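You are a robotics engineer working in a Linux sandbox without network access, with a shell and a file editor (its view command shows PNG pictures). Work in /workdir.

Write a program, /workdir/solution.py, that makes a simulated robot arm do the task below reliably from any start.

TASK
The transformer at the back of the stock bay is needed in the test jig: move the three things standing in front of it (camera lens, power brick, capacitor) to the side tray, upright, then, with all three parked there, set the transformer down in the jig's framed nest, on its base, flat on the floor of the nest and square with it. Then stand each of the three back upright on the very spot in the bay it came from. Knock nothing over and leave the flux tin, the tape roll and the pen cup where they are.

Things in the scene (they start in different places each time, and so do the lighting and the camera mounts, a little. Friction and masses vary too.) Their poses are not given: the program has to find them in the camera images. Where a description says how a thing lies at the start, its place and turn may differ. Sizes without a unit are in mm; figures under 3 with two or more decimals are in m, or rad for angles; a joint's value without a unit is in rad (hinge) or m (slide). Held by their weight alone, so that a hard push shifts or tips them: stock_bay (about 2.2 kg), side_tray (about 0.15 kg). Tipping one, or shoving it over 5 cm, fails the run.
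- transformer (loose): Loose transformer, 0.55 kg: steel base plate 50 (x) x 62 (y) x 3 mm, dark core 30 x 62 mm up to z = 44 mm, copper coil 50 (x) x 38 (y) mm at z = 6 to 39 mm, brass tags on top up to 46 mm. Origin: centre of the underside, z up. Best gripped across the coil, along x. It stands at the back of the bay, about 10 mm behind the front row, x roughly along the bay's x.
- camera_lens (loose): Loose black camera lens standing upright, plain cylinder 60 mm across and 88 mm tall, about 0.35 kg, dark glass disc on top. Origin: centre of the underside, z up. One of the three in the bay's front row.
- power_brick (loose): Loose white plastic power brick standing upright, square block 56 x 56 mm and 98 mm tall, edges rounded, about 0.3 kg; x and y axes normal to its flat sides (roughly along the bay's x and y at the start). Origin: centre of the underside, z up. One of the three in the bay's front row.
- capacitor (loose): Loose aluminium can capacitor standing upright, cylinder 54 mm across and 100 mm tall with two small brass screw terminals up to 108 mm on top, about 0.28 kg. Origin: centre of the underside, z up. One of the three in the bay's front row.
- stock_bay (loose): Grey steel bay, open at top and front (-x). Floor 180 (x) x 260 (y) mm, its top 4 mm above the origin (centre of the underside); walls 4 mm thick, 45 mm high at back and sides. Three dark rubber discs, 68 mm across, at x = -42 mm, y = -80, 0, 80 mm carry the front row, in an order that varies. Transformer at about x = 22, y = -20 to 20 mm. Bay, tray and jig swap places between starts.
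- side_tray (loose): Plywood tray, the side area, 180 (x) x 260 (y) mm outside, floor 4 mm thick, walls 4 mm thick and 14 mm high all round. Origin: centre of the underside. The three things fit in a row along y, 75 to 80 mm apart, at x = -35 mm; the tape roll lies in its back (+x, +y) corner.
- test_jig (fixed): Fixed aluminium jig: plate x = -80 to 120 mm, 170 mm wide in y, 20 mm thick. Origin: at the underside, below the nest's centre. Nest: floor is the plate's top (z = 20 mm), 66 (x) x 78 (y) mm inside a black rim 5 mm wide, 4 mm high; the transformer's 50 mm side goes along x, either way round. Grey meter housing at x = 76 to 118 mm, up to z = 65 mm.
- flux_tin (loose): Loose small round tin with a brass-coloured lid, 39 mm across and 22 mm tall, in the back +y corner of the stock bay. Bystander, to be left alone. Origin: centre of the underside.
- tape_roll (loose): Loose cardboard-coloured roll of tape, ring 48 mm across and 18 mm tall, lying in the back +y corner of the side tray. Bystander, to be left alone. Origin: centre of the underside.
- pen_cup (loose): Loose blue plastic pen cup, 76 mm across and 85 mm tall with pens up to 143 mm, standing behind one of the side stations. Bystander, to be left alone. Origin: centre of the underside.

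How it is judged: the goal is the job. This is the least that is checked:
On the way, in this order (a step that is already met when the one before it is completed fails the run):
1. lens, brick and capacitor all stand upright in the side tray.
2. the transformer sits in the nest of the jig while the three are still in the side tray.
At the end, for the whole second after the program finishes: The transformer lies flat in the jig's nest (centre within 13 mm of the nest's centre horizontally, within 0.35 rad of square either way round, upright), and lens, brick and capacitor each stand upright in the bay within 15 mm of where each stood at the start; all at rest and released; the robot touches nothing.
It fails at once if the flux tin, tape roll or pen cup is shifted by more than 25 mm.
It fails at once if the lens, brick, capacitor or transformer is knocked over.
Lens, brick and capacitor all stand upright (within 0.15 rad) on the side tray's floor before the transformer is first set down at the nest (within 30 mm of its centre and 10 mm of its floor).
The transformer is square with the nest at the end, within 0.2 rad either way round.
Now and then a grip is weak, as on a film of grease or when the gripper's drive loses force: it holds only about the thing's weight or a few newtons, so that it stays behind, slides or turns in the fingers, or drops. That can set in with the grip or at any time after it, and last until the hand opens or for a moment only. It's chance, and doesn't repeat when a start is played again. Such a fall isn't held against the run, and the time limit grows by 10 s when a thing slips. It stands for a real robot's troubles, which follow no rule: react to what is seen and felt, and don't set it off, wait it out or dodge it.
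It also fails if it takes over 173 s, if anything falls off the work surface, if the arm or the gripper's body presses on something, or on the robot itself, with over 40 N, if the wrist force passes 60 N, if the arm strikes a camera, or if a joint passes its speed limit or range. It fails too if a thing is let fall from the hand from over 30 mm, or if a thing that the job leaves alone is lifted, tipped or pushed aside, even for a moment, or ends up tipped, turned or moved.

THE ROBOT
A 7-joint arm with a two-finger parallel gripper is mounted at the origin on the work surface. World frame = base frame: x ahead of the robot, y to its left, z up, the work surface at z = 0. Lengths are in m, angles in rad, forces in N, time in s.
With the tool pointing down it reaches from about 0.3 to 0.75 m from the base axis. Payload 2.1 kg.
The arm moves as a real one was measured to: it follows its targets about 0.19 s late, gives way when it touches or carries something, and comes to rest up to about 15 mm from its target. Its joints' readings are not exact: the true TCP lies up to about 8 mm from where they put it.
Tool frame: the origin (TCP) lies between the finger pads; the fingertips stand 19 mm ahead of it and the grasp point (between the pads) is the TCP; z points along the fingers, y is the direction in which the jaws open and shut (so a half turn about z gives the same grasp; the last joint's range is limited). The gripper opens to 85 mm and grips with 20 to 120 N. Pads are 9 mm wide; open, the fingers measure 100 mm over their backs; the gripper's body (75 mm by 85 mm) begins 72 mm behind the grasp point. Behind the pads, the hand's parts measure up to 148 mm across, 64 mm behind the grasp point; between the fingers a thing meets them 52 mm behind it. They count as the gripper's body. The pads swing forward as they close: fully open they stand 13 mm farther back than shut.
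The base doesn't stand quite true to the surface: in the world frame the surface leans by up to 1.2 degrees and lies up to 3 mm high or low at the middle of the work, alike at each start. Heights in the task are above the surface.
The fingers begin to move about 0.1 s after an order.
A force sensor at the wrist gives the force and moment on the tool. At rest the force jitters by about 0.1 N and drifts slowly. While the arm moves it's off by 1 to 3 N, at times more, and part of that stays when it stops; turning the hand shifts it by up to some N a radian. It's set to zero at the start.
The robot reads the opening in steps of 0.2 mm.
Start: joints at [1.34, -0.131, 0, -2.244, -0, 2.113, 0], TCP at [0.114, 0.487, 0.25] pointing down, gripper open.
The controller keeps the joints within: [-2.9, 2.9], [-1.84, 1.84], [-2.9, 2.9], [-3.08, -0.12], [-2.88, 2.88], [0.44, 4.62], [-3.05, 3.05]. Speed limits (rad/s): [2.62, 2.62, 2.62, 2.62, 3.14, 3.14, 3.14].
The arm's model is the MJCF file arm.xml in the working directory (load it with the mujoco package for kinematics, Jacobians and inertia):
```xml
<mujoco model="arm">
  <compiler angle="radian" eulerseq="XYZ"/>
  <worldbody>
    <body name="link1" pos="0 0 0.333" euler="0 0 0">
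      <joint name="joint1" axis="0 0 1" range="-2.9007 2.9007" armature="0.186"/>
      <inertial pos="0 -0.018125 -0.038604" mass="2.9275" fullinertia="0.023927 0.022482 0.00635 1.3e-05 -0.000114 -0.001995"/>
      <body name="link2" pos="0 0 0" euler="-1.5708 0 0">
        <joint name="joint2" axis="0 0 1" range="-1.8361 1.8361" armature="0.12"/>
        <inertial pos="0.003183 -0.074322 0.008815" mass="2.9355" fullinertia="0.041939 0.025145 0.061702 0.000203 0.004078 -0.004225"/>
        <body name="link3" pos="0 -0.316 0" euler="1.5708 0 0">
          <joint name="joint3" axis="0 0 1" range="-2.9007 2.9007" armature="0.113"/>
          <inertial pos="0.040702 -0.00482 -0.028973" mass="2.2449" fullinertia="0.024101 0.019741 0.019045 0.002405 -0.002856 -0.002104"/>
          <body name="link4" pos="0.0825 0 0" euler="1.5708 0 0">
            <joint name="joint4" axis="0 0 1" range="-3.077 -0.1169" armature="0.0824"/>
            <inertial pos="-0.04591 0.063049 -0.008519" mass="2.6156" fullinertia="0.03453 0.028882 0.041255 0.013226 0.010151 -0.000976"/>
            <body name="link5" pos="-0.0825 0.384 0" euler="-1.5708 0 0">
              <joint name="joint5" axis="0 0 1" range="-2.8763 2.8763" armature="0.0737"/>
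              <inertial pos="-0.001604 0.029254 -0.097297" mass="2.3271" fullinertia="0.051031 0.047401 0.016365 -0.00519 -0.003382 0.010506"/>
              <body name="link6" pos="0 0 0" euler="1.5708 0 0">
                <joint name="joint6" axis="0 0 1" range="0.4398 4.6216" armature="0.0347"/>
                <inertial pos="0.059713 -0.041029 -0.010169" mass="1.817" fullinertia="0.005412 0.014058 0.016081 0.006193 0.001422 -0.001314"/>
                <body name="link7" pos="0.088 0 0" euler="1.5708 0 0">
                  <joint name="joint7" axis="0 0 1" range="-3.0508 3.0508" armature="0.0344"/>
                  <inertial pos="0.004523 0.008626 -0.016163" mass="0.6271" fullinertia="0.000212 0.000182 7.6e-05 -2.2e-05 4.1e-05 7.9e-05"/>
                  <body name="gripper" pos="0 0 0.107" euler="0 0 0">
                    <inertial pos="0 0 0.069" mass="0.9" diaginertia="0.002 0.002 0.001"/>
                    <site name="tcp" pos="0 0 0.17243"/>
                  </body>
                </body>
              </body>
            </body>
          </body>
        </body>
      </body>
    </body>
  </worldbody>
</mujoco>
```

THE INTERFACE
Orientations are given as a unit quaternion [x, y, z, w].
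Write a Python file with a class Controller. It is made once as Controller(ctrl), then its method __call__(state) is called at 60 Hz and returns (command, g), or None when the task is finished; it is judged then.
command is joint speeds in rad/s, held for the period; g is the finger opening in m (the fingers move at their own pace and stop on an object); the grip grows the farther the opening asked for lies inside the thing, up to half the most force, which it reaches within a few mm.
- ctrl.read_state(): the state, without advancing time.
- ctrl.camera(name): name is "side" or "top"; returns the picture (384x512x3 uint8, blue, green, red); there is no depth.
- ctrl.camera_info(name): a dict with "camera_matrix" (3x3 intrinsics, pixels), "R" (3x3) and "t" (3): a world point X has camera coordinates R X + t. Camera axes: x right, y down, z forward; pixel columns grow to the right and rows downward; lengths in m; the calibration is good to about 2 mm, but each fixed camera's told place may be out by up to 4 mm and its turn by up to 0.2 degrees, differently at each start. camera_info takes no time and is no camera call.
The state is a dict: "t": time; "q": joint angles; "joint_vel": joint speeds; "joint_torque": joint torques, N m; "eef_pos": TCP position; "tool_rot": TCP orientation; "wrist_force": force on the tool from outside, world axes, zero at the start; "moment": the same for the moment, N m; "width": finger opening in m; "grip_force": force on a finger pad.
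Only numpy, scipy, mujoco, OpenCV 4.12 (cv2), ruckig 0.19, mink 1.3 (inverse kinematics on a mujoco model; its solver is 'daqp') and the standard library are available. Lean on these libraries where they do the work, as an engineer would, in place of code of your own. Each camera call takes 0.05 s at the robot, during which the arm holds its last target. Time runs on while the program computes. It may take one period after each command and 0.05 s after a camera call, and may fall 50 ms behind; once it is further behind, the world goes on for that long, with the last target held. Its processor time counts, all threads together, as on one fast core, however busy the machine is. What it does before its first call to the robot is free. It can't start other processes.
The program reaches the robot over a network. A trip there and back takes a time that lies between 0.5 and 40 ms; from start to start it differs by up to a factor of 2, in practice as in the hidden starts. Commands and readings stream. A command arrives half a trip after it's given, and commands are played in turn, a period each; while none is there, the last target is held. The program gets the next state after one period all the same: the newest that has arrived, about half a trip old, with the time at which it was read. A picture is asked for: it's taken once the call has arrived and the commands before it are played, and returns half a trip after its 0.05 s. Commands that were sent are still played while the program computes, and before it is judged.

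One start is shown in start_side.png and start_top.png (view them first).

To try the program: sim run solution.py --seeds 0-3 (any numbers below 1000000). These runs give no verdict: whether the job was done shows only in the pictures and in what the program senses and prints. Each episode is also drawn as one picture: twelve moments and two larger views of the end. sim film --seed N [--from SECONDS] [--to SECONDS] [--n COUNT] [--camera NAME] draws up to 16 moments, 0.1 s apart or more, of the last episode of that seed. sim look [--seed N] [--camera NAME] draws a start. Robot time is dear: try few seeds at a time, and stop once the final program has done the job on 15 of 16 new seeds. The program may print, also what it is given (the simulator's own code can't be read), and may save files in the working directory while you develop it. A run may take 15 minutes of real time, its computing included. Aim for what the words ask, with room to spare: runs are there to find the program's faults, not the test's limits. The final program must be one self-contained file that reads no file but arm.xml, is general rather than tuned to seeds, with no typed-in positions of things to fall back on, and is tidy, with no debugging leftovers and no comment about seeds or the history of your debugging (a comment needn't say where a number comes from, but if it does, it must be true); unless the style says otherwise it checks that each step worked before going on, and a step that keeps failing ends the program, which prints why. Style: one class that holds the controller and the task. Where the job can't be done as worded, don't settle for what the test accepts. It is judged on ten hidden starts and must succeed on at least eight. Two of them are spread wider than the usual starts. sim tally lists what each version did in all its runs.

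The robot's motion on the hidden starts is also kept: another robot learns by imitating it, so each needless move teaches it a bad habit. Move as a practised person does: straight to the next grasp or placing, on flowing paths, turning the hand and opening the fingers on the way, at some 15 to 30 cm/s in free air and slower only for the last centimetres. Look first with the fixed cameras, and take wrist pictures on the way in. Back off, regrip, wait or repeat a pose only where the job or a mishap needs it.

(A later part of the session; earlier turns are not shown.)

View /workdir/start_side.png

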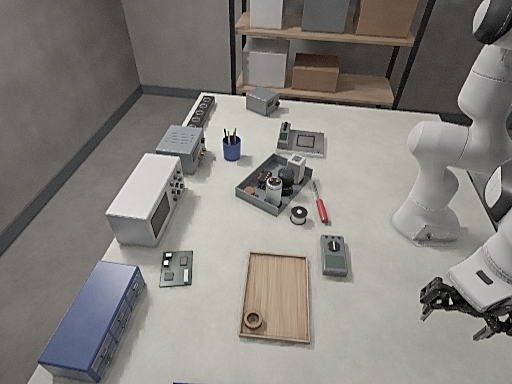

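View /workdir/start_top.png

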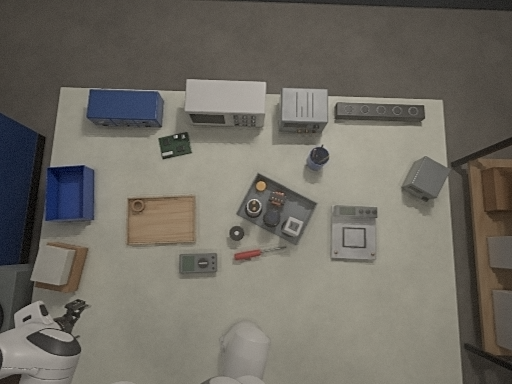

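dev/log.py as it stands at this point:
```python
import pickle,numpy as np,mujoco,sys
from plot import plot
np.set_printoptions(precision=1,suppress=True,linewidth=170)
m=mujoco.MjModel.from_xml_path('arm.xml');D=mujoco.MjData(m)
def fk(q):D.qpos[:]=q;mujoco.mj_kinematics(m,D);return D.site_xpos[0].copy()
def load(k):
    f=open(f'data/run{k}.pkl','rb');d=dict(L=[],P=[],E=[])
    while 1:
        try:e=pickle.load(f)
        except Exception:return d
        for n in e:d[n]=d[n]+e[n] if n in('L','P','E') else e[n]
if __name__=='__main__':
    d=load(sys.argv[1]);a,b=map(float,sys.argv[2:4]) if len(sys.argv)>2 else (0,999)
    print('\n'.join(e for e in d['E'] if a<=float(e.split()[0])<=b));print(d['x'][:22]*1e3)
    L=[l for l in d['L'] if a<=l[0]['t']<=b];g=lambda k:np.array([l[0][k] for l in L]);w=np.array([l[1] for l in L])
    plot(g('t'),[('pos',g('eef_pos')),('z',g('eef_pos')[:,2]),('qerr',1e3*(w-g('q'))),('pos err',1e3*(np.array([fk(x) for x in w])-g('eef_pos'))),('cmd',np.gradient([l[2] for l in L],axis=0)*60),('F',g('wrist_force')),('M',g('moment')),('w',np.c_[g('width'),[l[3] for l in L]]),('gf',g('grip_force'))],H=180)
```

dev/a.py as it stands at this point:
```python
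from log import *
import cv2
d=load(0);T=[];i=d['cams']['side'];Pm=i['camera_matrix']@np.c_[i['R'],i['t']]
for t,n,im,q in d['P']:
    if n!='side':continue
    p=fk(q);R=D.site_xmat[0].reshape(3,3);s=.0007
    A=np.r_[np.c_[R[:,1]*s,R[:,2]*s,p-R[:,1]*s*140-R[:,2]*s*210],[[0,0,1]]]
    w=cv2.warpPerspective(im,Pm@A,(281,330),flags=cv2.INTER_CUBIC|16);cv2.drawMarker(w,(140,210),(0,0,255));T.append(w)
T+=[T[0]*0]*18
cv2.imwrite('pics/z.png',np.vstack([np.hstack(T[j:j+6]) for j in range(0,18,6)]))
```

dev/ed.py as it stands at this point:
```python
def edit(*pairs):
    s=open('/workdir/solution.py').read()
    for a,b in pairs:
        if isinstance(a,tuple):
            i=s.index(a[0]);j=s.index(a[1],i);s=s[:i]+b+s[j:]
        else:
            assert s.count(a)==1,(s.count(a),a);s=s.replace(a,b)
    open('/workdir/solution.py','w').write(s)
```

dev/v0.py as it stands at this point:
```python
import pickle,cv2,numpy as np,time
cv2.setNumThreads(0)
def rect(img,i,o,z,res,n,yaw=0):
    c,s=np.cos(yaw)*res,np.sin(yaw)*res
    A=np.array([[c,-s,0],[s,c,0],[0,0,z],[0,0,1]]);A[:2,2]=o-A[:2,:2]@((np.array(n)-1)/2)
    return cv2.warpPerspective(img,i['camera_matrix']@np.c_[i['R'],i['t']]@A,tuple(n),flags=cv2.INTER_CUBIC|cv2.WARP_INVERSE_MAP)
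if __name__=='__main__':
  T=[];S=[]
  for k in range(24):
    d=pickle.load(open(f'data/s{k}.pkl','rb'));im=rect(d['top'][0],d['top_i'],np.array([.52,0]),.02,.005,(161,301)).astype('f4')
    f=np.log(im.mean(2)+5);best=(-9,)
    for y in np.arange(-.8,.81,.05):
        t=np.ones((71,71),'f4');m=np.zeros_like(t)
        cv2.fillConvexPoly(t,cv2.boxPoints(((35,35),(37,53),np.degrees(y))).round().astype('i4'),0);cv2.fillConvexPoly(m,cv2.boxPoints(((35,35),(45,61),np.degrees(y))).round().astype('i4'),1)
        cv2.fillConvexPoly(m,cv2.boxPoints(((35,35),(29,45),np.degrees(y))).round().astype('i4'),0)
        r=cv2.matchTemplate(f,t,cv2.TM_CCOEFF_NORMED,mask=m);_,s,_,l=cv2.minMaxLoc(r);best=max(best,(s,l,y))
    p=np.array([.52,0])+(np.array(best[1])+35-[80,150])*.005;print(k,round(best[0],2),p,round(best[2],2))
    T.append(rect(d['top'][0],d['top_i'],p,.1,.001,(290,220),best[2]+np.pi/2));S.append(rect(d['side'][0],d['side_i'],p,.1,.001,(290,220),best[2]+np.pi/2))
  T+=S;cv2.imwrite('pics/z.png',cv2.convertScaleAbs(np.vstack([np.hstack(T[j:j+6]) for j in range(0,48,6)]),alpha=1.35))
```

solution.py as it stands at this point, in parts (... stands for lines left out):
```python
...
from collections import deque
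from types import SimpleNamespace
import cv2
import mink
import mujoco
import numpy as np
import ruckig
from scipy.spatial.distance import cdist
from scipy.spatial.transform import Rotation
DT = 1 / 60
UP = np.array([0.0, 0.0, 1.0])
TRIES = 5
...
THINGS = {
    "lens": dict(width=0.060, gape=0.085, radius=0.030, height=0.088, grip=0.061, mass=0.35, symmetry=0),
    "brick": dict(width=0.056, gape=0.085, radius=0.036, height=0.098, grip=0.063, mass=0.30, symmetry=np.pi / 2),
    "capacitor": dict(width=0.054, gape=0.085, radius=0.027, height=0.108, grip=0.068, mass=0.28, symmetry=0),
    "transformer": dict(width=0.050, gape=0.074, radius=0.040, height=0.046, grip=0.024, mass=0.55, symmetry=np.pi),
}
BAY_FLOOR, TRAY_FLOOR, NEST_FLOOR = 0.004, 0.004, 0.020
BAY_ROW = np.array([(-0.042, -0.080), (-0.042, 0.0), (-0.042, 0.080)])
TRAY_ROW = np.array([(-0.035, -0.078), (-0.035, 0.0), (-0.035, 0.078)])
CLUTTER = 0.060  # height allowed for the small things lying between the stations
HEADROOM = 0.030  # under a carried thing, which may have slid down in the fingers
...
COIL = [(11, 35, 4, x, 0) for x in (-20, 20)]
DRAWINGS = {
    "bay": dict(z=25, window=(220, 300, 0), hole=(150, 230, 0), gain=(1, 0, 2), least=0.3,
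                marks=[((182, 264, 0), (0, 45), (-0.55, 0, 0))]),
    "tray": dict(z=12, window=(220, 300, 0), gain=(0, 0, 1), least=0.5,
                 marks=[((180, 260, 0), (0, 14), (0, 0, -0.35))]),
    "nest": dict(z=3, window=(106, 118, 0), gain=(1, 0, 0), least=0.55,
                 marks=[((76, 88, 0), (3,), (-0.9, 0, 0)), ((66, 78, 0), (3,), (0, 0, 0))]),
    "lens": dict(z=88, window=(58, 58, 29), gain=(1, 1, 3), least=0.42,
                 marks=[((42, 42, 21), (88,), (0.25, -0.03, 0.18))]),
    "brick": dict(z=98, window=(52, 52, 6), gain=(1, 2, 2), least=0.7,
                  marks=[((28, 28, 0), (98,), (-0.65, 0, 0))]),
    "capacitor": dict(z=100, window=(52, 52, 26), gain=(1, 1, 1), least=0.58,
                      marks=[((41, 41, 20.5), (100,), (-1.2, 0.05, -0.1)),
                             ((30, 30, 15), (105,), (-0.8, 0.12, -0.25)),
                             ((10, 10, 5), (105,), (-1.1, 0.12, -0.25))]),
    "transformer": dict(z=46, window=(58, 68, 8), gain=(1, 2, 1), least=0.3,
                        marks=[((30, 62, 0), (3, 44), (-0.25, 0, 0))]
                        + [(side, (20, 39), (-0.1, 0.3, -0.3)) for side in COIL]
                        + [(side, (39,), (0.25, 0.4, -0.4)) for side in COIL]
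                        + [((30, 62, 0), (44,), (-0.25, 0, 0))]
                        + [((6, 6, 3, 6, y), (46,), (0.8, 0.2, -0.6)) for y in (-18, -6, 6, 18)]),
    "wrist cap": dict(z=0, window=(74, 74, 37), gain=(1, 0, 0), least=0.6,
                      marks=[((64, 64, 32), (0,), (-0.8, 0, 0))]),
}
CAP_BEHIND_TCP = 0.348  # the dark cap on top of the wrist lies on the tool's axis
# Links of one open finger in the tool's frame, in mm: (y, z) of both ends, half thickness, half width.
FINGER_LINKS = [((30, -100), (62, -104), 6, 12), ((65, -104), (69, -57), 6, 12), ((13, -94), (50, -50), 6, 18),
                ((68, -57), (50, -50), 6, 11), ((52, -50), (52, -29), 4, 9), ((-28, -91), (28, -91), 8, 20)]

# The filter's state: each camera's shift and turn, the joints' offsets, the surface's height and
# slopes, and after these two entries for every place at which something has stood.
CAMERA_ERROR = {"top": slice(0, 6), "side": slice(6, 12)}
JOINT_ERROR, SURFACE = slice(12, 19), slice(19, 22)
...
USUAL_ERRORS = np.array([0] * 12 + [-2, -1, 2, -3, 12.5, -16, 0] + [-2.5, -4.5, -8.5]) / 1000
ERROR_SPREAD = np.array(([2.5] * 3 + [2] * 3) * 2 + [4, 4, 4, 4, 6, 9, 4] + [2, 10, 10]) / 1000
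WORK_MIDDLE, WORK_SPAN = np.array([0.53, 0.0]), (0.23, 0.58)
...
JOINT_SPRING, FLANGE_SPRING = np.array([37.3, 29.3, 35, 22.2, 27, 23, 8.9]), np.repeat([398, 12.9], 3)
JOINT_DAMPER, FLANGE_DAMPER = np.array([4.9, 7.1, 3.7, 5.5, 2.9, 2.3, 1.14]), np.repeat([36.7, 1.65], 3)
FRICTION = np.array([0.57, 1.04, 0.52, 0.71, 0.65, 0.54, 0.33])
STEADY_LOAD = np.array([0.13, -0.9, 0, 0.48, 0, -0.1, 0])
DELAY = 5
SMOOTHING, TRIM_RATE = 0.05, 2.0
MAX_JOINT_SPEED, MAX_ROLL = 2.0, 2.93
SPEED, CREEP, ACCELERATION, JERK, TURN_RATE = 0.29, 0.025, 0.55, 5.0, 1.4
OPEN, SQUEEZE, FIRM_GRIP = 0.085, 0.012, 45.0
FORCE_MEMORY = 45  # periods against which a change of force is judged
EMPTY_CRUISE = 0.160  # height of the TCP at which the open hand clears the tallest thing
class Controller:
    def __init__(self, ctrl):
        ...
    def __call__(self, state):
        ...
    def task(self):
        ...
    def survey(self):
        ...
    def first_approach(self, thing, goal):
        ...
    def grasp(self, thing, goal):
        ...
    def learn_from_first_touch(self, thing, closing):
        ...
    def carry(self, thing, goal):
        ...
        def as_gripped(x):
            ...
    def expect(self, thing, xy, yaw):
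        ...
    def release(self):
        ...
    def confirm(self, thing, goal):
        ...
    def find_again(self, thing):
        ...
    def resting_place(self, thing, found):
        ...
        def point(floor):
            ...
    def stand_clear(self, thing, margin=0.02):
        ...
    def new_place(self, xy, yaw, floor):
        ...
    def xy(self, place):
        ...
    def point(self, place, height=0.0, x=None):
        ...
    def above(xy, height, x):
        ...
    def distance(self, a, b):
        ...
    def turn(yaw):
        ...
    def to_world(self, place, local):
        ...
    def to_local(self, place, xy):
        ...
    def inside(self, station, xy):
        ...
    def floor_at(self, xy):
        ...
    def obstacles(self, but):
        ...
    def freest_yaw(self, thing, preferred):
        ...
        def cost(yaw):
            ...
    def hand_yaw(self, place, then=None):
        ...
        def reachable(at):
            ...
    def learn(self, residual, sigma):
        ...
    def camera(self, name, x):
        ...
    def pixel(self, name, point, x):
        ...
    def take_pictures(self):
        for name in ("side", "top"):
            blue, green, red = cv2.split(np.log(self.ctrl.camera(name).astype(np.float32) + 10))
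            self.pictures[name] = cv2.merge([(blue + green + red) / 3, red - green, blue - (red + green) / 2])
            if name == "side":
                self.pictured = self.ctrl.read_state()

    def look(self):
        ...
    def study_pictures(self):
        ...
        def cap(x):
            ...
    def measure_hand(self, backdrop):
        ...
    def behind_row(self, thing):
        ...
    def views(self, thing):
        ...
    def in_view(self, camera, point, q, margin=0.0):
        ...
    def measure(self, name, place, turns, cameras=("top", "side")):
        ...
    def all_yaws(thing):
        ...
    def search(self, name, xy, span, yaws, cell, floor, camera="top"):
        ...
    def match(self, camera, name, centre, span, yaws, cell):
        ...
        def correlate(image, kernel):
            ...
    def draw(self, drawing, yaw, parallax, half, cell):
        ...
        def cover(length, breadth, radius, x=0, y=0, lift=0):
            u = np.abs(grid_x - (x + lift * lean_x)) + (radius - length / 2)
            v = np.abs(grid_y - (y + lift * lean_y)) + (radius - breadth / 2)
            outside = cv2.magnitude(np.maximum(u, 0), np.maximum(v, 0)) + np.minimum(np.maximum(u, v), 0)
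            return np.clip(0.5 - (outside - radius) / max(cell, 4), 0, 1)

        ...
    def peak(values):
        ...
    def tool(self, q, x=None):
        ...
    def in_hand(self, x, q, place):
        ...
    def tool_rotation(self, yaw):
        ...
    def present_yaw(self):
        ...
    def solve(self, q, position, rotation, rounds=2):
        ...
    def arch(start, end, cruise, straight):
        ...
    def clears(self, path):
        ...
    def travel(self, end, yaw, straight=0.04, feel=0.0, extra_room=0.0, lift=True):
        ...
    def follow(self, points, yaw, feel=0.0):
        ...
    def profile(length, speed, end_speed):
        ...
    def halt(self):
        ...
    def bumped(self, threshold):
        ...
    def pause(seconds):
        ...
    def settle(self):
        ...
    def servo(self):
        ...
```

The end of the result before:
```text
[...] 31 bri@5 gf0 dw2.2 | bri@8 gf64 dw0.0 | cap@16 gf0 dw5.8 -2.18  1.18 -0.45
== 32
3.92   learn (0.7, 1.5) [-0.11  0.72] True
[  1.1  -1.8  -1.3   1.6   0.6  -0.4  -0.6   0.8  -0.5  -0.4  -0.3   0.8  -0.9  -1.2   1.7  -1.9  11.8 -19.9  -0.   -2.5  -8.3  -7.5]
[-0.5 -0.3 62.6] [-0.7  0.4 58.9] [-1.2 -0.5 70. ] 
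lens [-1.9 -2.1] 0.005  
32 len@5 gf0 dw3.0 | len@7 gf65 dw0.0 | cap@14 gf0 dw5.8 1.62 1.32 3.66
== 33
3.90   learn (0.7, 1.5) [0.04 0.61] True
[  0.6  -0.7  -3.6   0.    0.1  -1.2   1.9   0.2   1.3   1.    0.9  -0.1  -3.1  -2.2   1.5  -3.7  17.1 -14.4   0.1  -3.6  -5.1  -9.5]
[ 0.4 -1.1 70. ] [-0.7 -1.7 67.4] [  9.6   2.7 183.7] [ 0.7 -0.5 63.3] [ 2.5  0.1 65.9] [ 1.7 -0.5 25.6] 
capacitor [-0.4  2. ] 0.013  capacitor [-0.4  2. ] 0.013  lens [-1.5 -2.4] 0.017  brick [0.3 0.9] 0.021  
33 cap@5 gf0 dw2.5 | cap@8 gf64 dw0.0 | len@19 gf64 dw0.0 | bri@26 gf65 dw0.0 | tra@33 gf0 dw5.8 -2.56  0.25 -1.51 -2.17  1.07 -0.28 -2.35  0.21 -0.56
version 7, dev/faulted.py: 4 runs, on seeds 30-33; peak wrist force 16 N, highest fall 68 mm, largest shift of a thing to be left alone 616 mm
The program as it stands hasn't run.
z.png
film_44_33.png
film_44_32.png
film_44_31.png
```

```bash
cd /workdir; python dev/log.py 33 14 18; cp pics/z.png pics/z2.png;  python dev/log.py 33 34 50; python dev/log.py 30 16 50;python dev/log.py 31 18 50;python dev/log.py 32 15 50; cat > dev/last.py <<'E'
from log import *
import cv2
T=[]
for k in sys.argv[1:]:
    P=load(k)['P'];T.append(cv2.resize(np.hstack([P[-1][2][110:330,80:440],P[-2][2][100:320,130:400]]),None,fx=2.2,fy=2.2,interpolation=cv2.INTER_CUBIC))
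cv2.imwrite('pics/z.png',np.vstack(T))
E
python dev/last.py 30 31 32 33
```

View /workdir/pics/z.png

View /workdir/pics/z2.png

```text
15.53   learn 0.0015 [1.19] True
15.53   match top wrist cap 0.57 [-0.7 -0.4] 0.00
15.53   match top capacitor 0.55 [-0.7  0.3] 0.03
15.53   match top capacitor 0.56 [-0.  -0.1] 0.03
15.53   match side capacitor 0.53 [-1.2 -3.1] 0.03
15.53   match side capacitor 0.56 [0.  0.1] 0.03
15.59   match top wrist cap 0.71 [-0.5 -0.4] 0.00
15.59   match top capacitor 0.72 [-1.   0.1] 0.03
15.59   match top capacitor 0.74 [0. 0.] 0.03
15.59   match side capacitor 0.66 [-0.7 -3.4] 0.03
15.59   match side capacitor 0.69 [-0.   0.1] 0.03
17.04   match top wrist cap 0.73 [ 0.9 -0.7] 0.00
17.04 CONFIRM capacitor [-0.4  2. ] 0.013 True
17.04 CARRY lens [  9.6   2.7 183.7] 0.085003 0.0
17.04 No firm grip on the lens.
17.17   match top wrist cap 0.73 [ 0.8 -0.3] 0.00
17.17   match side lens 0.56 [0.5 1.5] -0.36
17.17   match side lens 0.56 [-0.  -0.1] -0.36
[  0.6  -0.7  -3.6   0.    0.1  -1.2   1.9   0.2   1.3   1.    0.9  -0.1  -3.1  -2.2   1.5  -3.7  17.1 -14.4   0.1  -3.6  -5.1  -9.5]
34.94 The transformer slipped from the fingers.
36.62   match top wrist cap 0.77 [0.8 0.2] 0.00
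36.62   match top transformer 0.18 [37.8 -9.6] 6.20
36.62   match top transformer 0.18 [-0.2  0. ] 6.17
36.62   match side transformer 0.19 [-22. -22.] 6.13
36.62   match side transformer 0.21 [-0.6 -4. ] 6.07
36.62   match top transformer 0.30 [-20.7 -32.6] 4.32
36.62   match top transformer 0.30 [ 2.8 -0.9] 4.30
38.09   match top transformer 0.38 [ 100.4 -114.2] 0.15
38.09   match top transformer 0.39 [ 0.4 -0.2] 0.15
39.57   match top transformer 0.40 [ -72.4 -102.4] 5.85
39.57   match top transformer 0.40 [-0.1  0.2] 5.87
39.57 Giving up: the transformer is nowhere to be seen standing upright
[  0.6  -0.7  -3.6   0.    0.1  -1.2   1.9   0.2   1.3   1.    0.9  -0.1  -3.1  -2.2   1.5  -3.7  17.1 -14.4   0.1  -3.6  -5.1  -9.5]
16.26 The lens slipped from the fingers.
17.96   match top wrist cap 0.65 [ 0.4 -0.1] 0.00
17.96   match top lens 0.14 [-18.2  15.5] -0.14
17.96   match top lens 0.14 [ 0.5 -0. ] -0.14
17.96   match side lens 0.29 [22. 19.] -0.14
17.96   match side lens 0.30 [3.2 0.4] -0.14
17.96   match top lens 0.23 [-50. -50.] 0.00
17.96   match top lens 0.23 [-2.9  3.1] 0.00
19.29   match top lens 0.41 [-74.8  73.3] 0.00
19.29   match top lens 0.42 [-0.  -0.3] 0.00
22.35   match top lens 0.42 [-74.1  73. ] 0.00
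22.35   match top lens 0.42 [-0.  0.] 0.00
22.35 Giving up: the lens is nowhere to be seen standing upright
[  1.9  -0.1   0.5   0.    1.5  -0.2  -1.6   0.7  -0.9  -0.9  -0.7   1.   -2.7  -1.3   1.7  -3.1  12.8 -13.3  -0.   -2.5  -4.7 -12.6]
18.04 The capacitor slipped from the fingers.
19.71   match top wrist cap 0.71 [-0.  -0.6] 0.00
19.71   match top capacitor 0.30 [-22.   -5.3] 0.17
19.71   match top capacitor 0.32 [-4.   0.2] 0.17
19.71   match top capacitor 0.33 [-28.7  -4.4] 0.00
19.71   match top capacitor 0.34 [0.  0.4] 0.00
21.20   match top capacitor 0.48 [148.1  96.4] 0.00
21.20   match top capacitor 0.49 [0.3 0.1] 0.00
22.68   match top capacitor 0.57 [288.3  81.4] 0.00
22.68   match top capacitor 0.58 [0.  0.3] 0.00
22.68 Giving up: the capacitor is nowhere to be seen standing upright
[ -2.5   0.3  -0.6   0.6  -2.1  -0.4   2.4   1.6  -0.3  -0.8   1.3  -0.4  -2.6  -1.5   2.1  -3.2  16.3 -14.4   0.   -1.8  -5.1  -8.8]
15.29 The capacitor slipped from the fingers.
16.71   match top wrist cap 0.67 [-0.6 -1.1] 0.00
16.71   match top capacitor 0.41 [-13.5 -13.7] 0.08
16.71   match top capacitor 0.42 [-0.2 -0.3] 0.08
16.71   match side capacitor 0.03 [ 3.3 10.5] 0.08
16.71   match side capacitor 0.03 [ 0.  -0.1] 0.08
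16.71   match top capacitor 0.44 [ 26.9 -33.2] 0.00
16.71   match top capacitor 0.45 [-0.3 -0.4] 0.00
18.07   match top capacitor 0.41 [-20.    4.7] 0.00
18.07   match top capacitor 0.42 [0.1 0. ] 0.00
21.24   match top capacitor 0.52 [109.2 286.3] 0.00
21.24   match top capacitor 0.51 [-0.3  0.2] 0.00
21.24 Giving up: the capacitor is nowhere to be seen standing upright
[  1.1  -1.8  -1.3   1.6   0.6  -0.4  -0.6   0.8  -0.5  -0.4  -0.3   0.8  -0.9  -1.2   1.7  -1.9  11.8 -19.9  -0.   -2.5  -8.3  -7.5]
```

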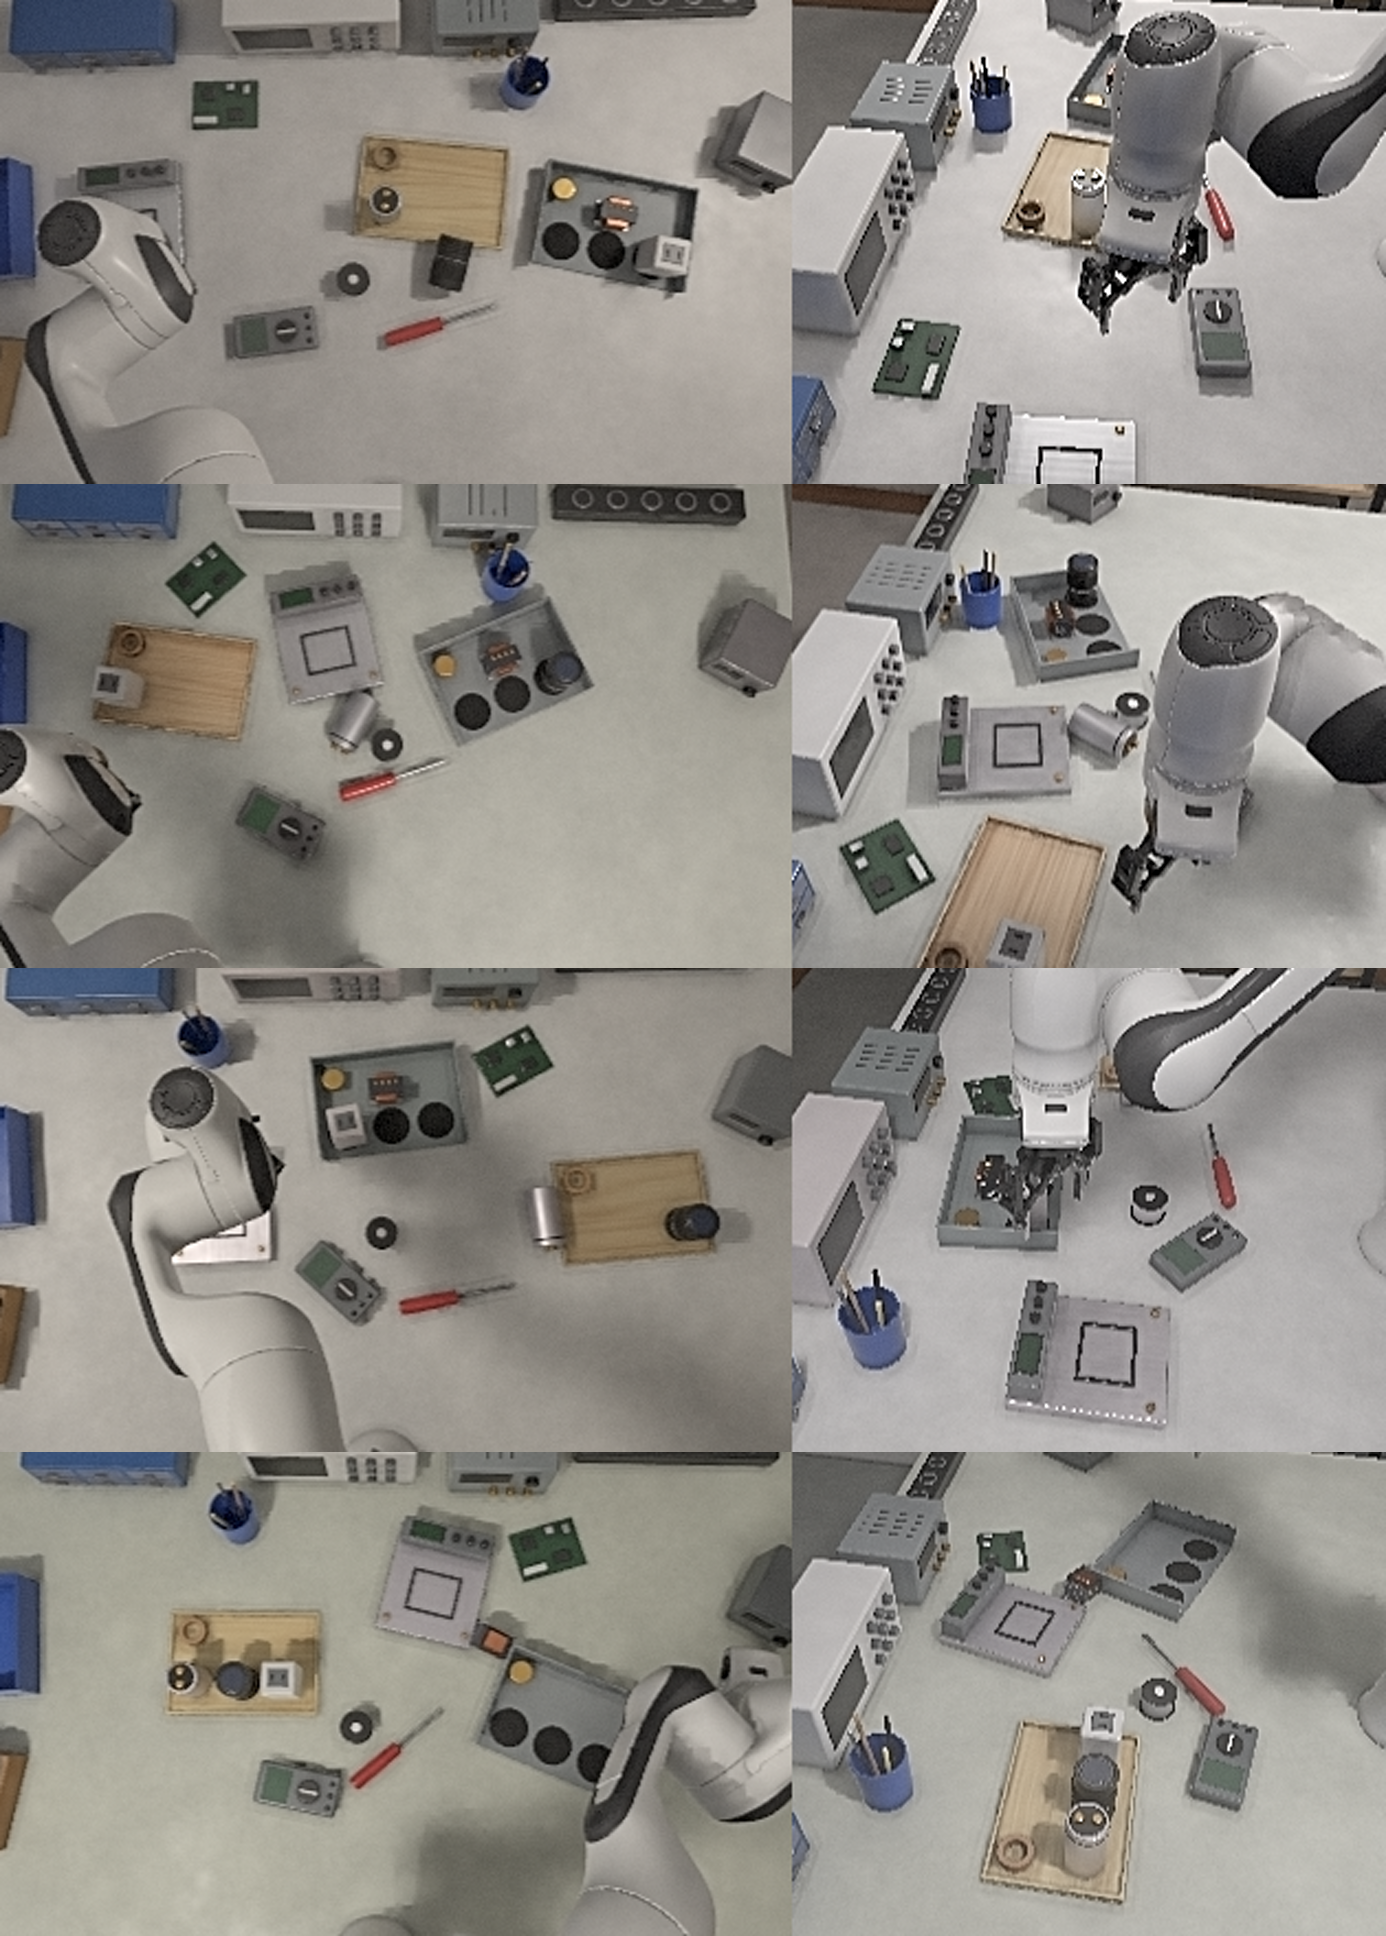

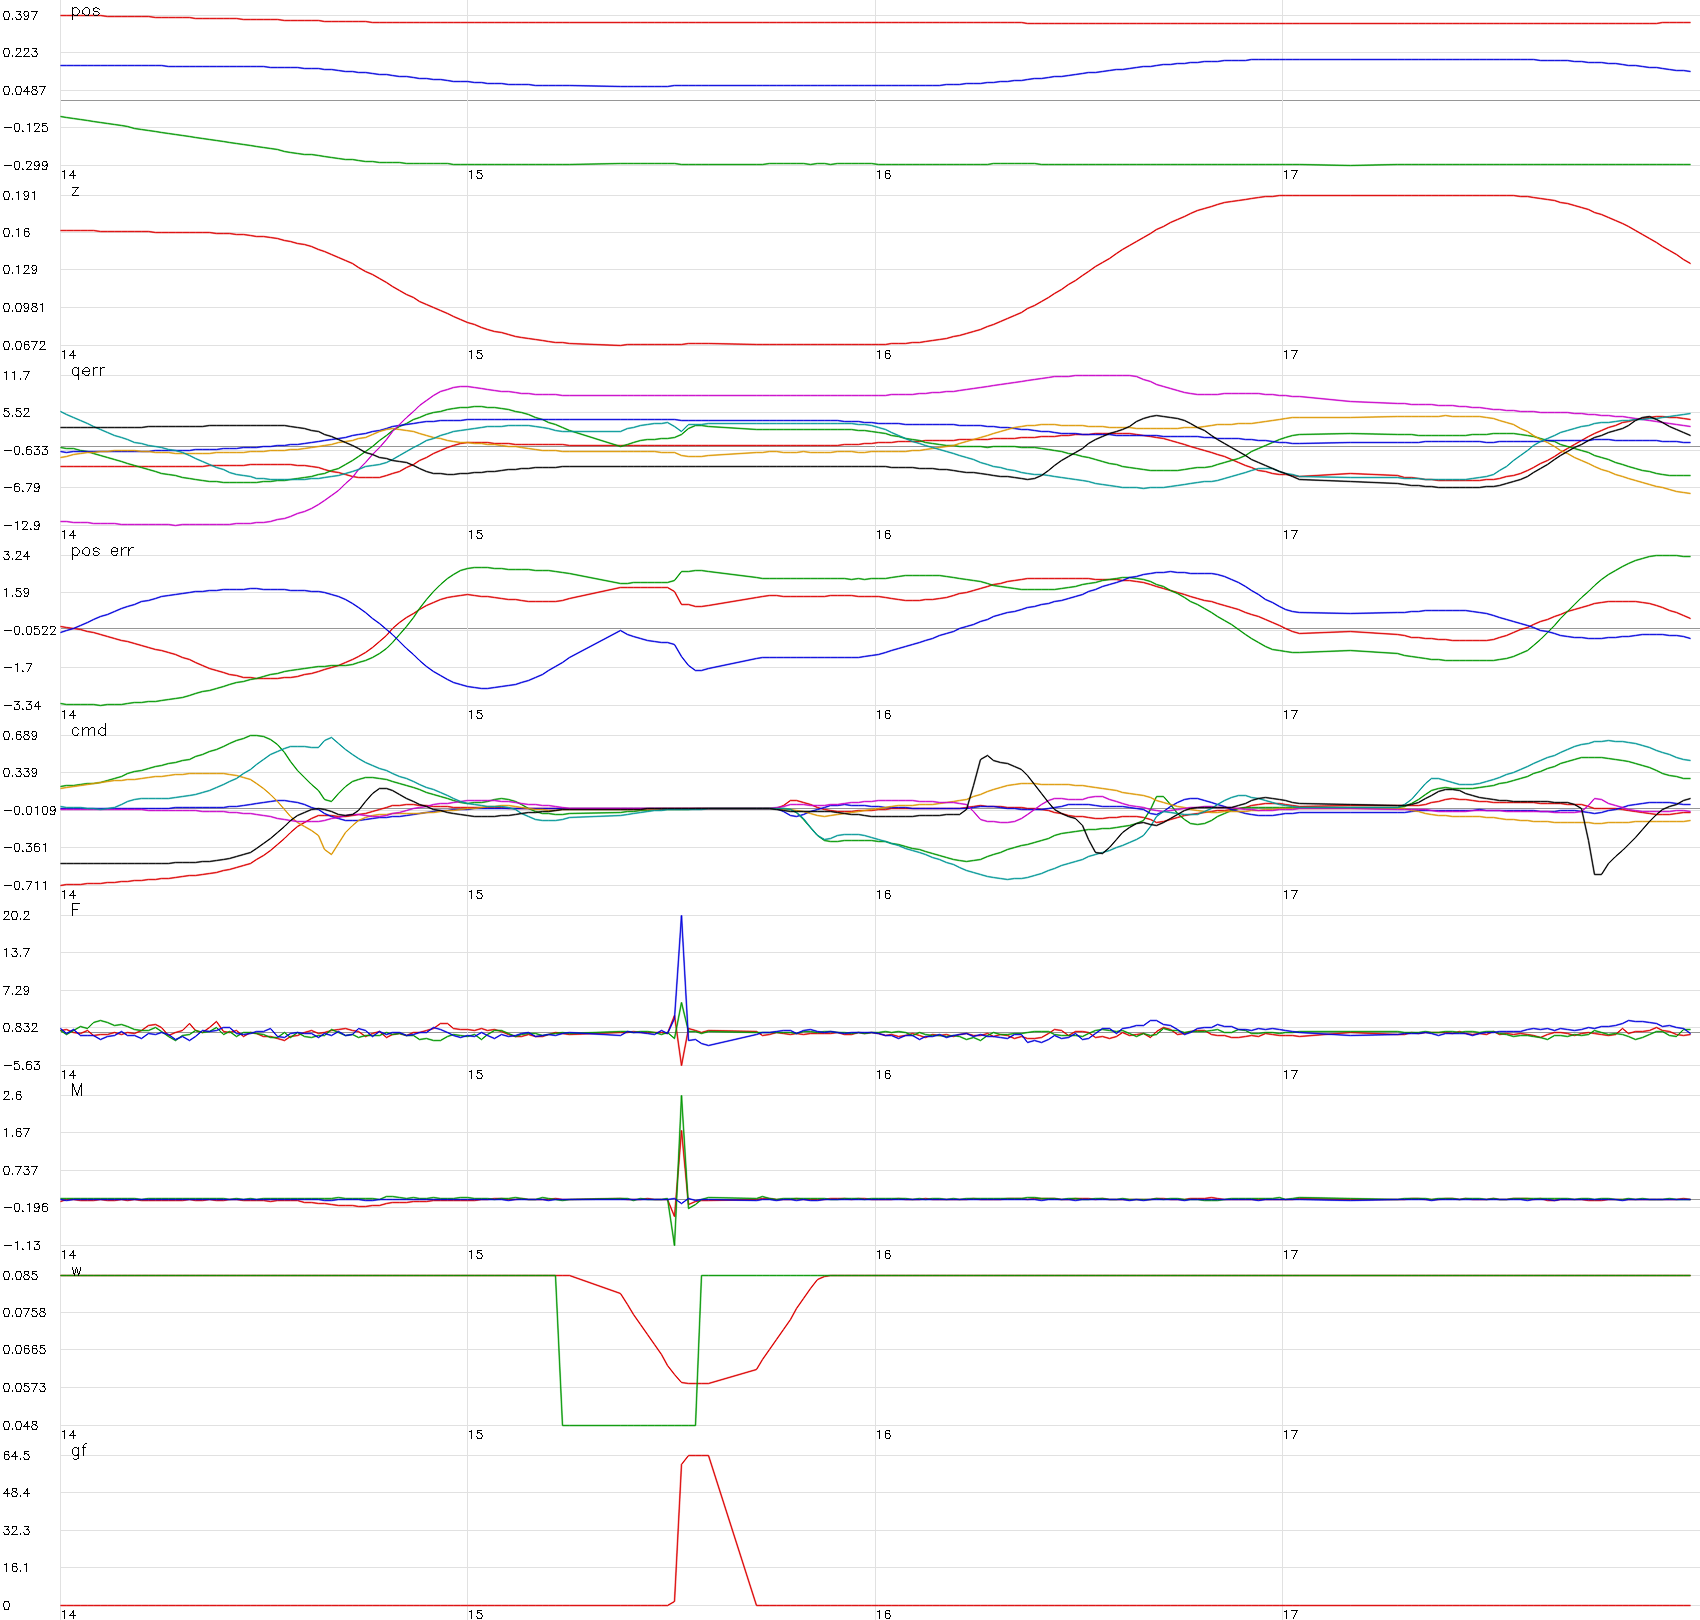

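```bash
cd /workdir; cat > dev/a.py <<'E'
from log import *
import cv2,collections
S=collections.defaultdict(list)
for k in (1,2,3,4,5,6,11,14,15,16,21,23,33):
    d=load(k)
    for c in('top','side'):
        s=np.array([cv2.Laplacian(p[2][:150,:250,1],5).std() for p in d['P'] if p[1]==c]);b=np.array([p[2][:60,:150].mean() for p in d['P'] if p[1]==c]);print(k,c,np.int32(100*s/np.median(s)),np.ptp(b).round(1))
    if k<30:
      for e in d['E']:
        w=e.replace('wrist cap','wc').split()
        if w[1]=='match':S[w[2],w[3]].append(float(w[4]))
    F=np.array([l[0]['wrist_force'] for l in d['L']]);z=np.array([l[0]['eef_pos'][2] for l in d['L']]);C=np.array([F[i-3:i].mean(0)-np.median(F[i-45:i-10],0) for i in range(45,len(F)) if z[i]>.09]);print('  bump',C[:,2].max().round(1),np.hypot(*C.T[:2]).max().round(1))
for k in sorted(S):print(k,np.percentile(S[k],[0,5,25,50])*100)
P=[p for p in d['P'] if 15<p[0]<16];cv2.imwrite('pics/z.png',cv2.resize(np.vstack([np.hstack([p[2][120:384,90:400] for p in P[j:j+2]]) for j in(0,2)]),None,fx=2.5,fy=2.5,interpolation=cv2.INTER_CUBIC))
E
python dev/a.py
```

View /workdir/pics/z.png

```text
1 top [100  99 100  99 100  99 100 100  99 104 100  99 100  99 100  99  99] 3.8
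1 side [100 100 100  99 100  99 100  99 100  98  99  99  99 100  99 100 100] 0.2
  bump 4.0 4.1
2 top [ 98  99  99 100  99 100 100 100  99  99 100  99  99 100 100 100 100] 4.5
2 side [ 98 103 124  99  99  99 100 100 101 100 100 100  99 100  99  99  97] 2.3
  bump 4.0 4.5
3 top [ 99  99  99  99 100 100 100  99 100 100 100 100  99 100  99  99 100] 2.9
3 side [ 99 100 100  99 100  99  99 102  99 110 102  99  99 100  98 100 101] 5.5
  bump 4.7 4.1
4 top [101  97  96 103  97 104  97 102  97 102 102  97 104  97 103  96 100] 4.3
4 side [ 95 103 101  96 101  97 100  97 104  89  97 100  97 101  96 103 102] 8.2
  bump 4.8 4.9
5 top [ 99  99  99 106  99 104  99 101  99 101 101 100 105 100 107  99  99] 7.9
5 side [100  99  99  98  99 101 100 104 102  98 105 100 101  99  99  99 100] 7.0
  bump 4.7 4.5
6 top [ 98 100 100  98 100  99 100 100 100  99  99 100  98  99  97 100 100] 3.2
6 side [104 100  99 108  98 107  97 107  99 105 108  98 107  98 107  99  98] 8.2
  bump 4.5 4.8
11 top [ 99  97  97 100  99  99 101  98 100 119 104 118 100  98 101  99  98 100  98 100] 7.8
11 side [ 97 101 127  90 129  92 127  96  93 120  96 121  97 124  99  93 100  91 100 102] 2.1
  bump 4.9 5.0
14 top [100 101  99  99  99  99  99 100 104 101 100 100  99  99  99 100 100] 2.9
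14 side [ 97 103 101  98  99  98 100  98 100 103  98 100  98 100  98 101 102] 5.1
  bump 4.3 4.2
15 top [ 94 104 100  94 100  94 100  93 104  94  94 100  94 100  94 100 104] 2.7
15 side [ 98  93 126  99  90  99 135 100  91 101 130 102 100  91 129  96 100] 8.0
  bump 4.7 5.7
16 top [ 99  99  99  99  99  99 100 100 100 100 100 100 100 100  99 100  99  99] 4.7
16 side [ 99  99  99 100  99 101  99 100  99 111 101  99 101  99 101 100  99 100] 7.8
  bump 4.4 4.7
21 top [ 99  99 100 104  99 105  99 103  99  99 103  99 105  99 104 100 100] 2.3
21 side [ 99  99  99 100  99  98 100 102 100  98 102 100  98 100 100 100  99] 2.3
  bump 3.9 5.0
23 top [ 97 102 100  98 105  98 102  98 112  98  99 102  98 103  98 100 101] 2.4
23 side [ 96 100  99  98 100  98 104  98  98 100  97 105  98 100  98 100 101] 6.7
  bump 5.1 4.5
33 top [100 100 121  99  99  99 121  99  99  99 120 100 121  99 120  99  99 100] 4.7
33 side [ 81 100 100 100  80  80 101  80  80  80 100  80 100  80 101  99 100 100] 3.6
  bump 6.2 5.7
('side', 'brick') [74.  75.1 83.7 88.5]
('side', 'capacitor') [51. 56. 61. 63.]
('side', 'lens') [16.  24.1 40.  55. ]
('side', 'nest') [75.  75.  76.2 78.5]
('side', 'transformer') [13.  20.7 36.8 48.5]
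('top', 'bay') [52.  55.  60.  65.5]
('top', 'brick') [42.  75.7 87.  88. ]
('top', 'capacitor') [41.  67.  71.2 75. ]
('top', 'lens') [12. 53. 65. 72.]
('top', 'nest') [76.  78.1 87.2 90. ]
('top', 'transformer') [29.  43.3 56.  62.5]
('top', 'tray') [72.  74.8 83.5 88. ]
('top', 'wc') [62. 65. 73. 76.]
```

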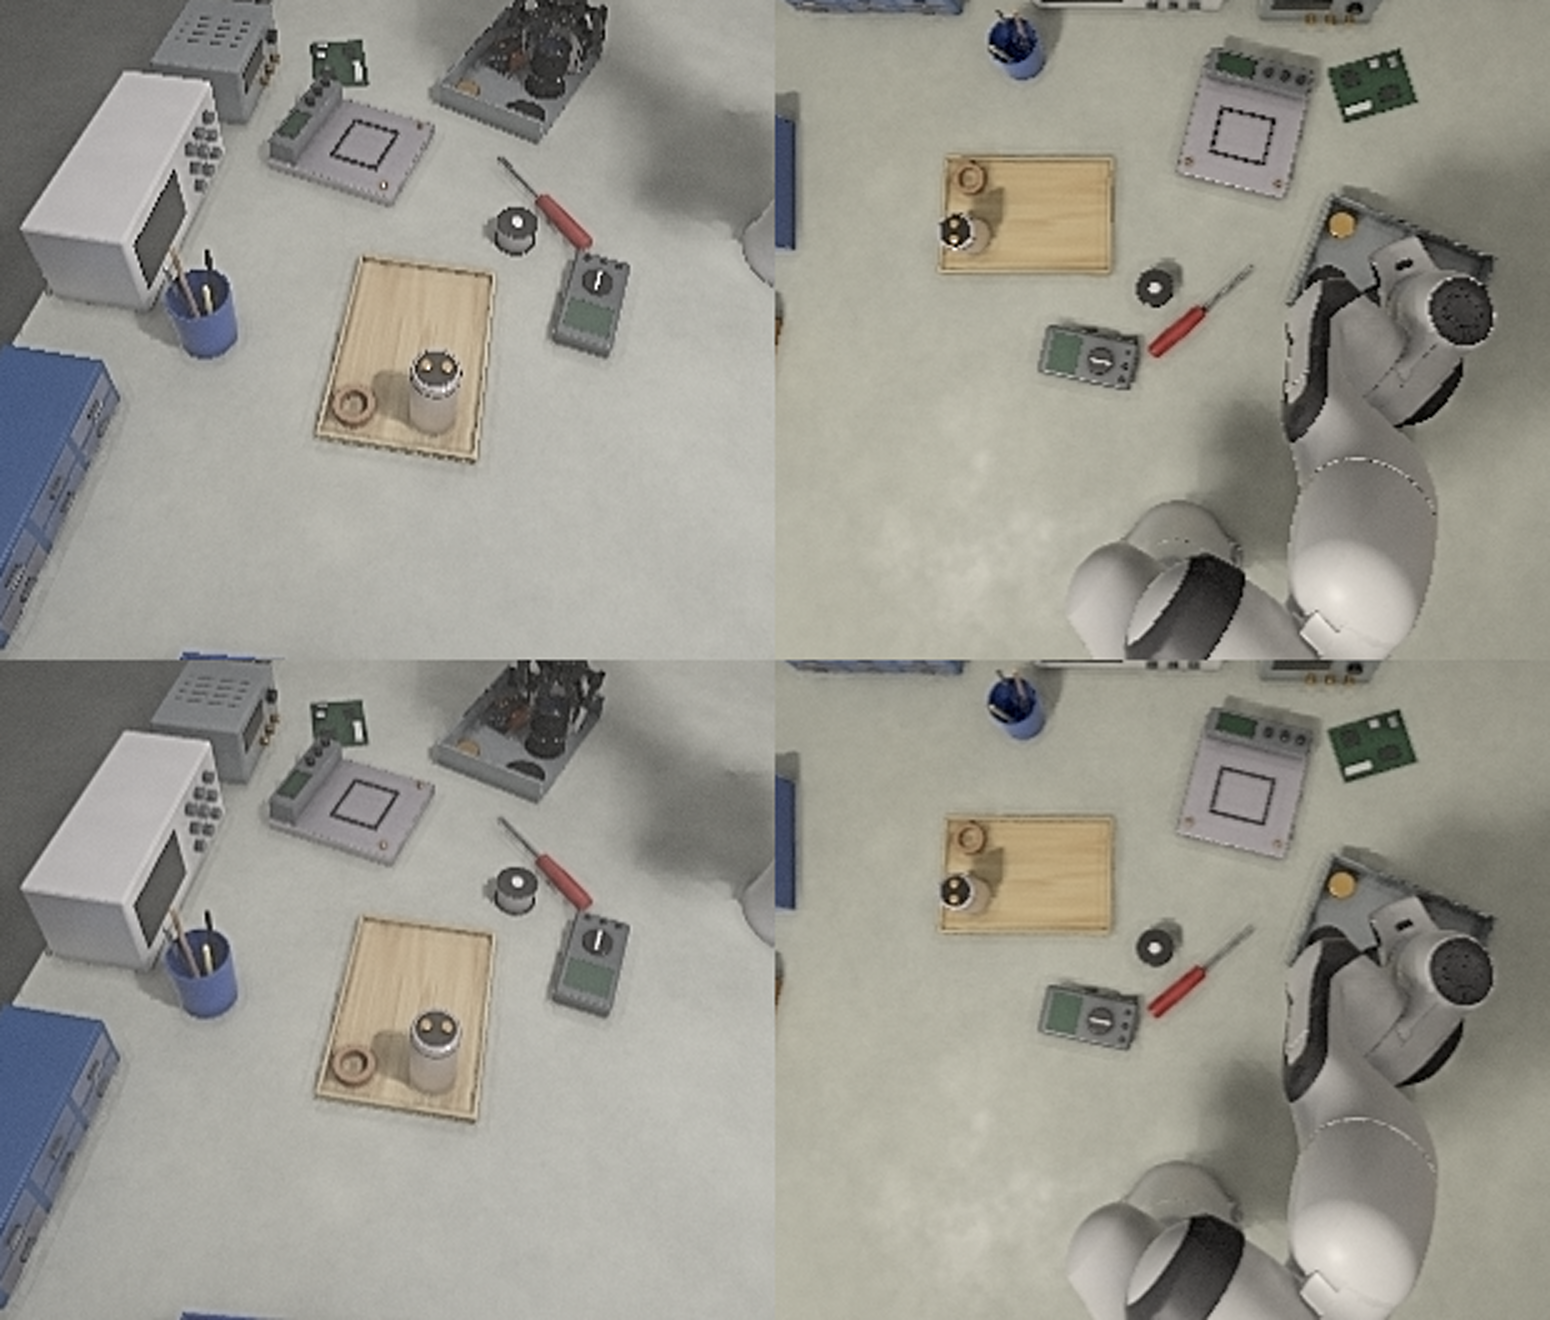

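```bash
cd /workdir; for k in 1 2 3 4 5 6 11 14 15 16 21 23; do python dev/log.py $k | awk -v k=$k '$2=="match"&&$3=="top"&&(($4=="lens"&&$5<.55)||($4=="brick"&&$5<.76)||($4=="capacitor"&&$5<.62)||($4=="transformer"&&$5<.42)){print k,$0}'; done
cd dev; python - <<'E'
from ed import edit
edit(("""            blue, green, red = cv2.split(np.log(self.ctrl.camera(name).astype(np.float32) + 10))
""","""            picture = cv2.GaussianBlur(self.ctrl.camera(name).astype(np.float32), (3, 3), BLUR)
            blue, green, red = cv2.split(np.log(picture + 10))
"""),("max(cell, 4)","max(cell, EDGE)"),("CAP_BEHIND_TCP = ","BLUR, EDGE = 0.5, 6  # smoothing of the pictures' jagged edges in pixels; width of a drawn edge in mm\nCAP_BEHIND_TCP = "))
E
cd ..; cat > dev/surv.py <<'E'
import sys;sys.path.insert(0,'.')
from log import *
import solution as S,collections,glob
Ds=[pickle.load(open(f'data/s{k}.pkl','rb')) for k in range(24)]
for k in (30,31,32,33):
    d=load(k);Ds.append(dict(st=d['L'][0][0],side=[d['P'][0][2]],top=[d['P'][1][2]],top_i=d['cams']['top'],side_i=d['cams']['side']))
for S.BLUR,S.EDGE in ((.1,4),(.45,5),(.5,6),(.6,7)):
    R=collections.defaultdict(list);bad=0
    for d in Ds:
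        class W:read_state=lambda:d['st'];camera_info=lambda n:d[n+'_i'];camera=lambda n:d[n][0]
        class C(S.Controller):
            def search(s,name,*a):f=super().search(name,*a);R[name,a[5] if len(a)>5 else 'top'].append(f.merit+S.DRAWINGS[name]['least']);return f
        c=C(W);c.survey()
        for t in c.things:
            l=c.to_local(c.bay,c.xy(t.place));bad+=not(abs(l[0]-(.025 if t is c.things[3] else -.042))<.015)
            R[t.name,'~false'].append(max(S.Controller.search(c,t.name,c.xy(o.place),.022,c.all_yaws(t)[:11],2,.004).merit for o in c.things if o is not t)+S.DRAWINGS[t.name]['least'])
    print(S.BLUR,S.EDGE,bad)
    for k in sorted(R):print('  ',k,np.percentile(R[k],[0,10,50,100])*100)
E
python dev/surv.py
```

```text
2 14.20   match top transformer 0.39 [-4.3 -0. ] 9.13
2 30.52   match top transformer 0.29 [-9.   4.1] 2.95
4 30.95   match top transformer 0.37 [0.6 4.1] 3.08
5 49.82   match top capacitor 0.41 [2.2 0.7] -3.34
16 0.00   match top lens 0.53 [-40.1  24.4] 0.00
16 0.00   match top lens 0.53 [ 0.1 -0.2] 0.00
16 0.00   match top brick 0.74 [ -48.7 -138. ] 1.42
16 0.00   match top lens 0.53 [-0.2 -0.6] 0.00
16 0.00   match top lens 0.53 [-0.1 -0.2] 0.00
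16 13.57   match top lens 0.53 [-3.3 -5.4] 0.15
16 13.57   match top lens 0.54 [0.1 0.3] 0.15
16 59.65   match top lens 0.12 [-10.  22.] -0.05
16 59.65   match top lens 0.13 [-2.5  3.1] -0.05
16 59.65   match top lens 0.29 [50.  -8.4] 0.00
16 59.65   match top lens 0.29 [-0.1 -0. ] 0.00
21 11.75   match top brick 0.74 [-1.5 -1. ] -0.15
21 48.66   match top brick 0.42 [-0.2  4.8] -0.12
21 48.66   match top brick 0.43 [-0.1  0.1] -0.12
0.1 4 3
   ('bay', 'top') [47.1 53.3 63.9 79.8]
   ('brick', 'side') [14.3 81.6 89.1 93.9]
   ('brick', 'top') [75.3 85.7 88.7 91.3]
   ('brick', '~false') [25.7 32.8 44.  62. ]
   ('capacitor', 'side') [46.6 57.8 66.7 78.3]
   ('capacitor', 'top') [68.6 71.7 76.3 80.4]
   ('capacitor', '~false') [46.  49.8 52.5 56.1]
   ('lens', 'side') [26.4 37.  52.4 68.9]
   ('lens', 'top') [51.9 59.1 74.9 82. ]
   ('lens', '~false') [17.4 21.7 25.  47. ]
   ('nest', 'side') [67.4 72.  80.3 96.3]
   ('nest', 'top') [86.1 89.1 92.2 94.9]
   ('transformer', 'top') [45.6 54.2 61.6 73.2]
   ('transformer', '~false') [22.6 23.9 26.5 33.6]
   ('tray', 'top') [73.7 78.9 87.3 93.3]
0.45 5 2
   ('bay', 'top') [49.8 56.8 66.6 81.9]
   ('brick', 'side') [13.  83.1 90.5 95.6]
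   ('brick', 'top') [77.  86.9 90.2 92.2]
   ('brick', '~false') [30.1 36.5 44.6 63.3]
   ('capacitor', 'side') [57.5 64.3 70.7 78.8]
   ('capacitor', 'top') [69.7 72.6 76.3 80.6]
   ('capacitor', '~false') [45.4 50.2 53.4 57.6]
   ('lens', 'side') [33.4 40.3 52.8 72.7]
   ('lens', 'top') [53.7 62.3 76.6 82.6]
   ('lens', '~false') [21.7 22.9 26.4 47.6]
   ('nest', 'side') [73.5 80.7 87.8 97. ]
   ('nest', 'top') [90.1 92.3 94.1 95.7]
   ('transformer', 'top') [49.8 56.5 65.8 75.5]
   ('transformer', '~false') [23.7 24.9 27.5 36.7]
   ('tray', 'top') [74.1 79.9 88.4 93.5]
0.5 6 2
   ('bay', 'top') [50.7 57.7 67.5 83. ]
   ('brick', 'side') [12.4 82.6 90.3 96.3]
   ('brick', 'top') [76.1 86.6 90.2 92.1]
   ('brick', '~false') [32.2 37.4 45.  63.6]
   ('capacitor', 'side') [58.2 63.6 71.7 79.7]
   ('capacitor', 'top') [68.8 71.  75.  79.9]
   ('capacitor', '~false') [45.7 51.3 54.7 59.4]
   ('lens', 'side') [33.3 41.  53.  73.2]
   ('lens', 'top') [54.4 63.3 76.4 82.5]
   ('lens', '~false') [21.5 22.9 26.7 47.7]
   ('nest', 'side') [74.4 81.1 89.9 97.3]
   ('nest', 'top') [90.9 93.2 94.7 96.5]
   ('transformer', 'top') [50.8 56.4 66.5 76.4]
   ('transformer', '~false') [24.1 24.8 27.  36.6]
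   ('tray', 'top') [74.3 80.4 88.8 93.7]
0.6 7 2
   ('bay', 'top') [51.8 59.4 68.5 83.9]
   ('brick', 'side') [ 9.8 81.9 89.8 96.9]
   ('brick', 'top') [74.7 86.  90.2 92.5]
   ('brick', '~false') [35.6 39.6 46.4 64. ]
   ('capacitor', 'side') [56.1 61.6 70.5 82.9]
   ('capacitor', 'top') [65.4 68.3 73.  78.9]
   ('capacitor', '~false') [45.  51.6 55.7 61. ]
   ('lens', 'side') [31.7 42.3 52.9 73.8]
   ('lens', 'top') [55.4 64.8 76.8 82.3]
   ('lens', '~false') [21.6 23.2 27.1 48.1]
   ('nest', 'side') [72.7 82.7 91.6 97.6]
   ('nest', 'top') [91.  93.2 95.  97.1]
   ('transformer', 'top') [52.1 55.7 66.7 77. ]
   ('transformer', '~false') [24.5 25.  28.2 36.4]
   ('tray', 'top') [74.5 81.1 89.3 94.2]
```

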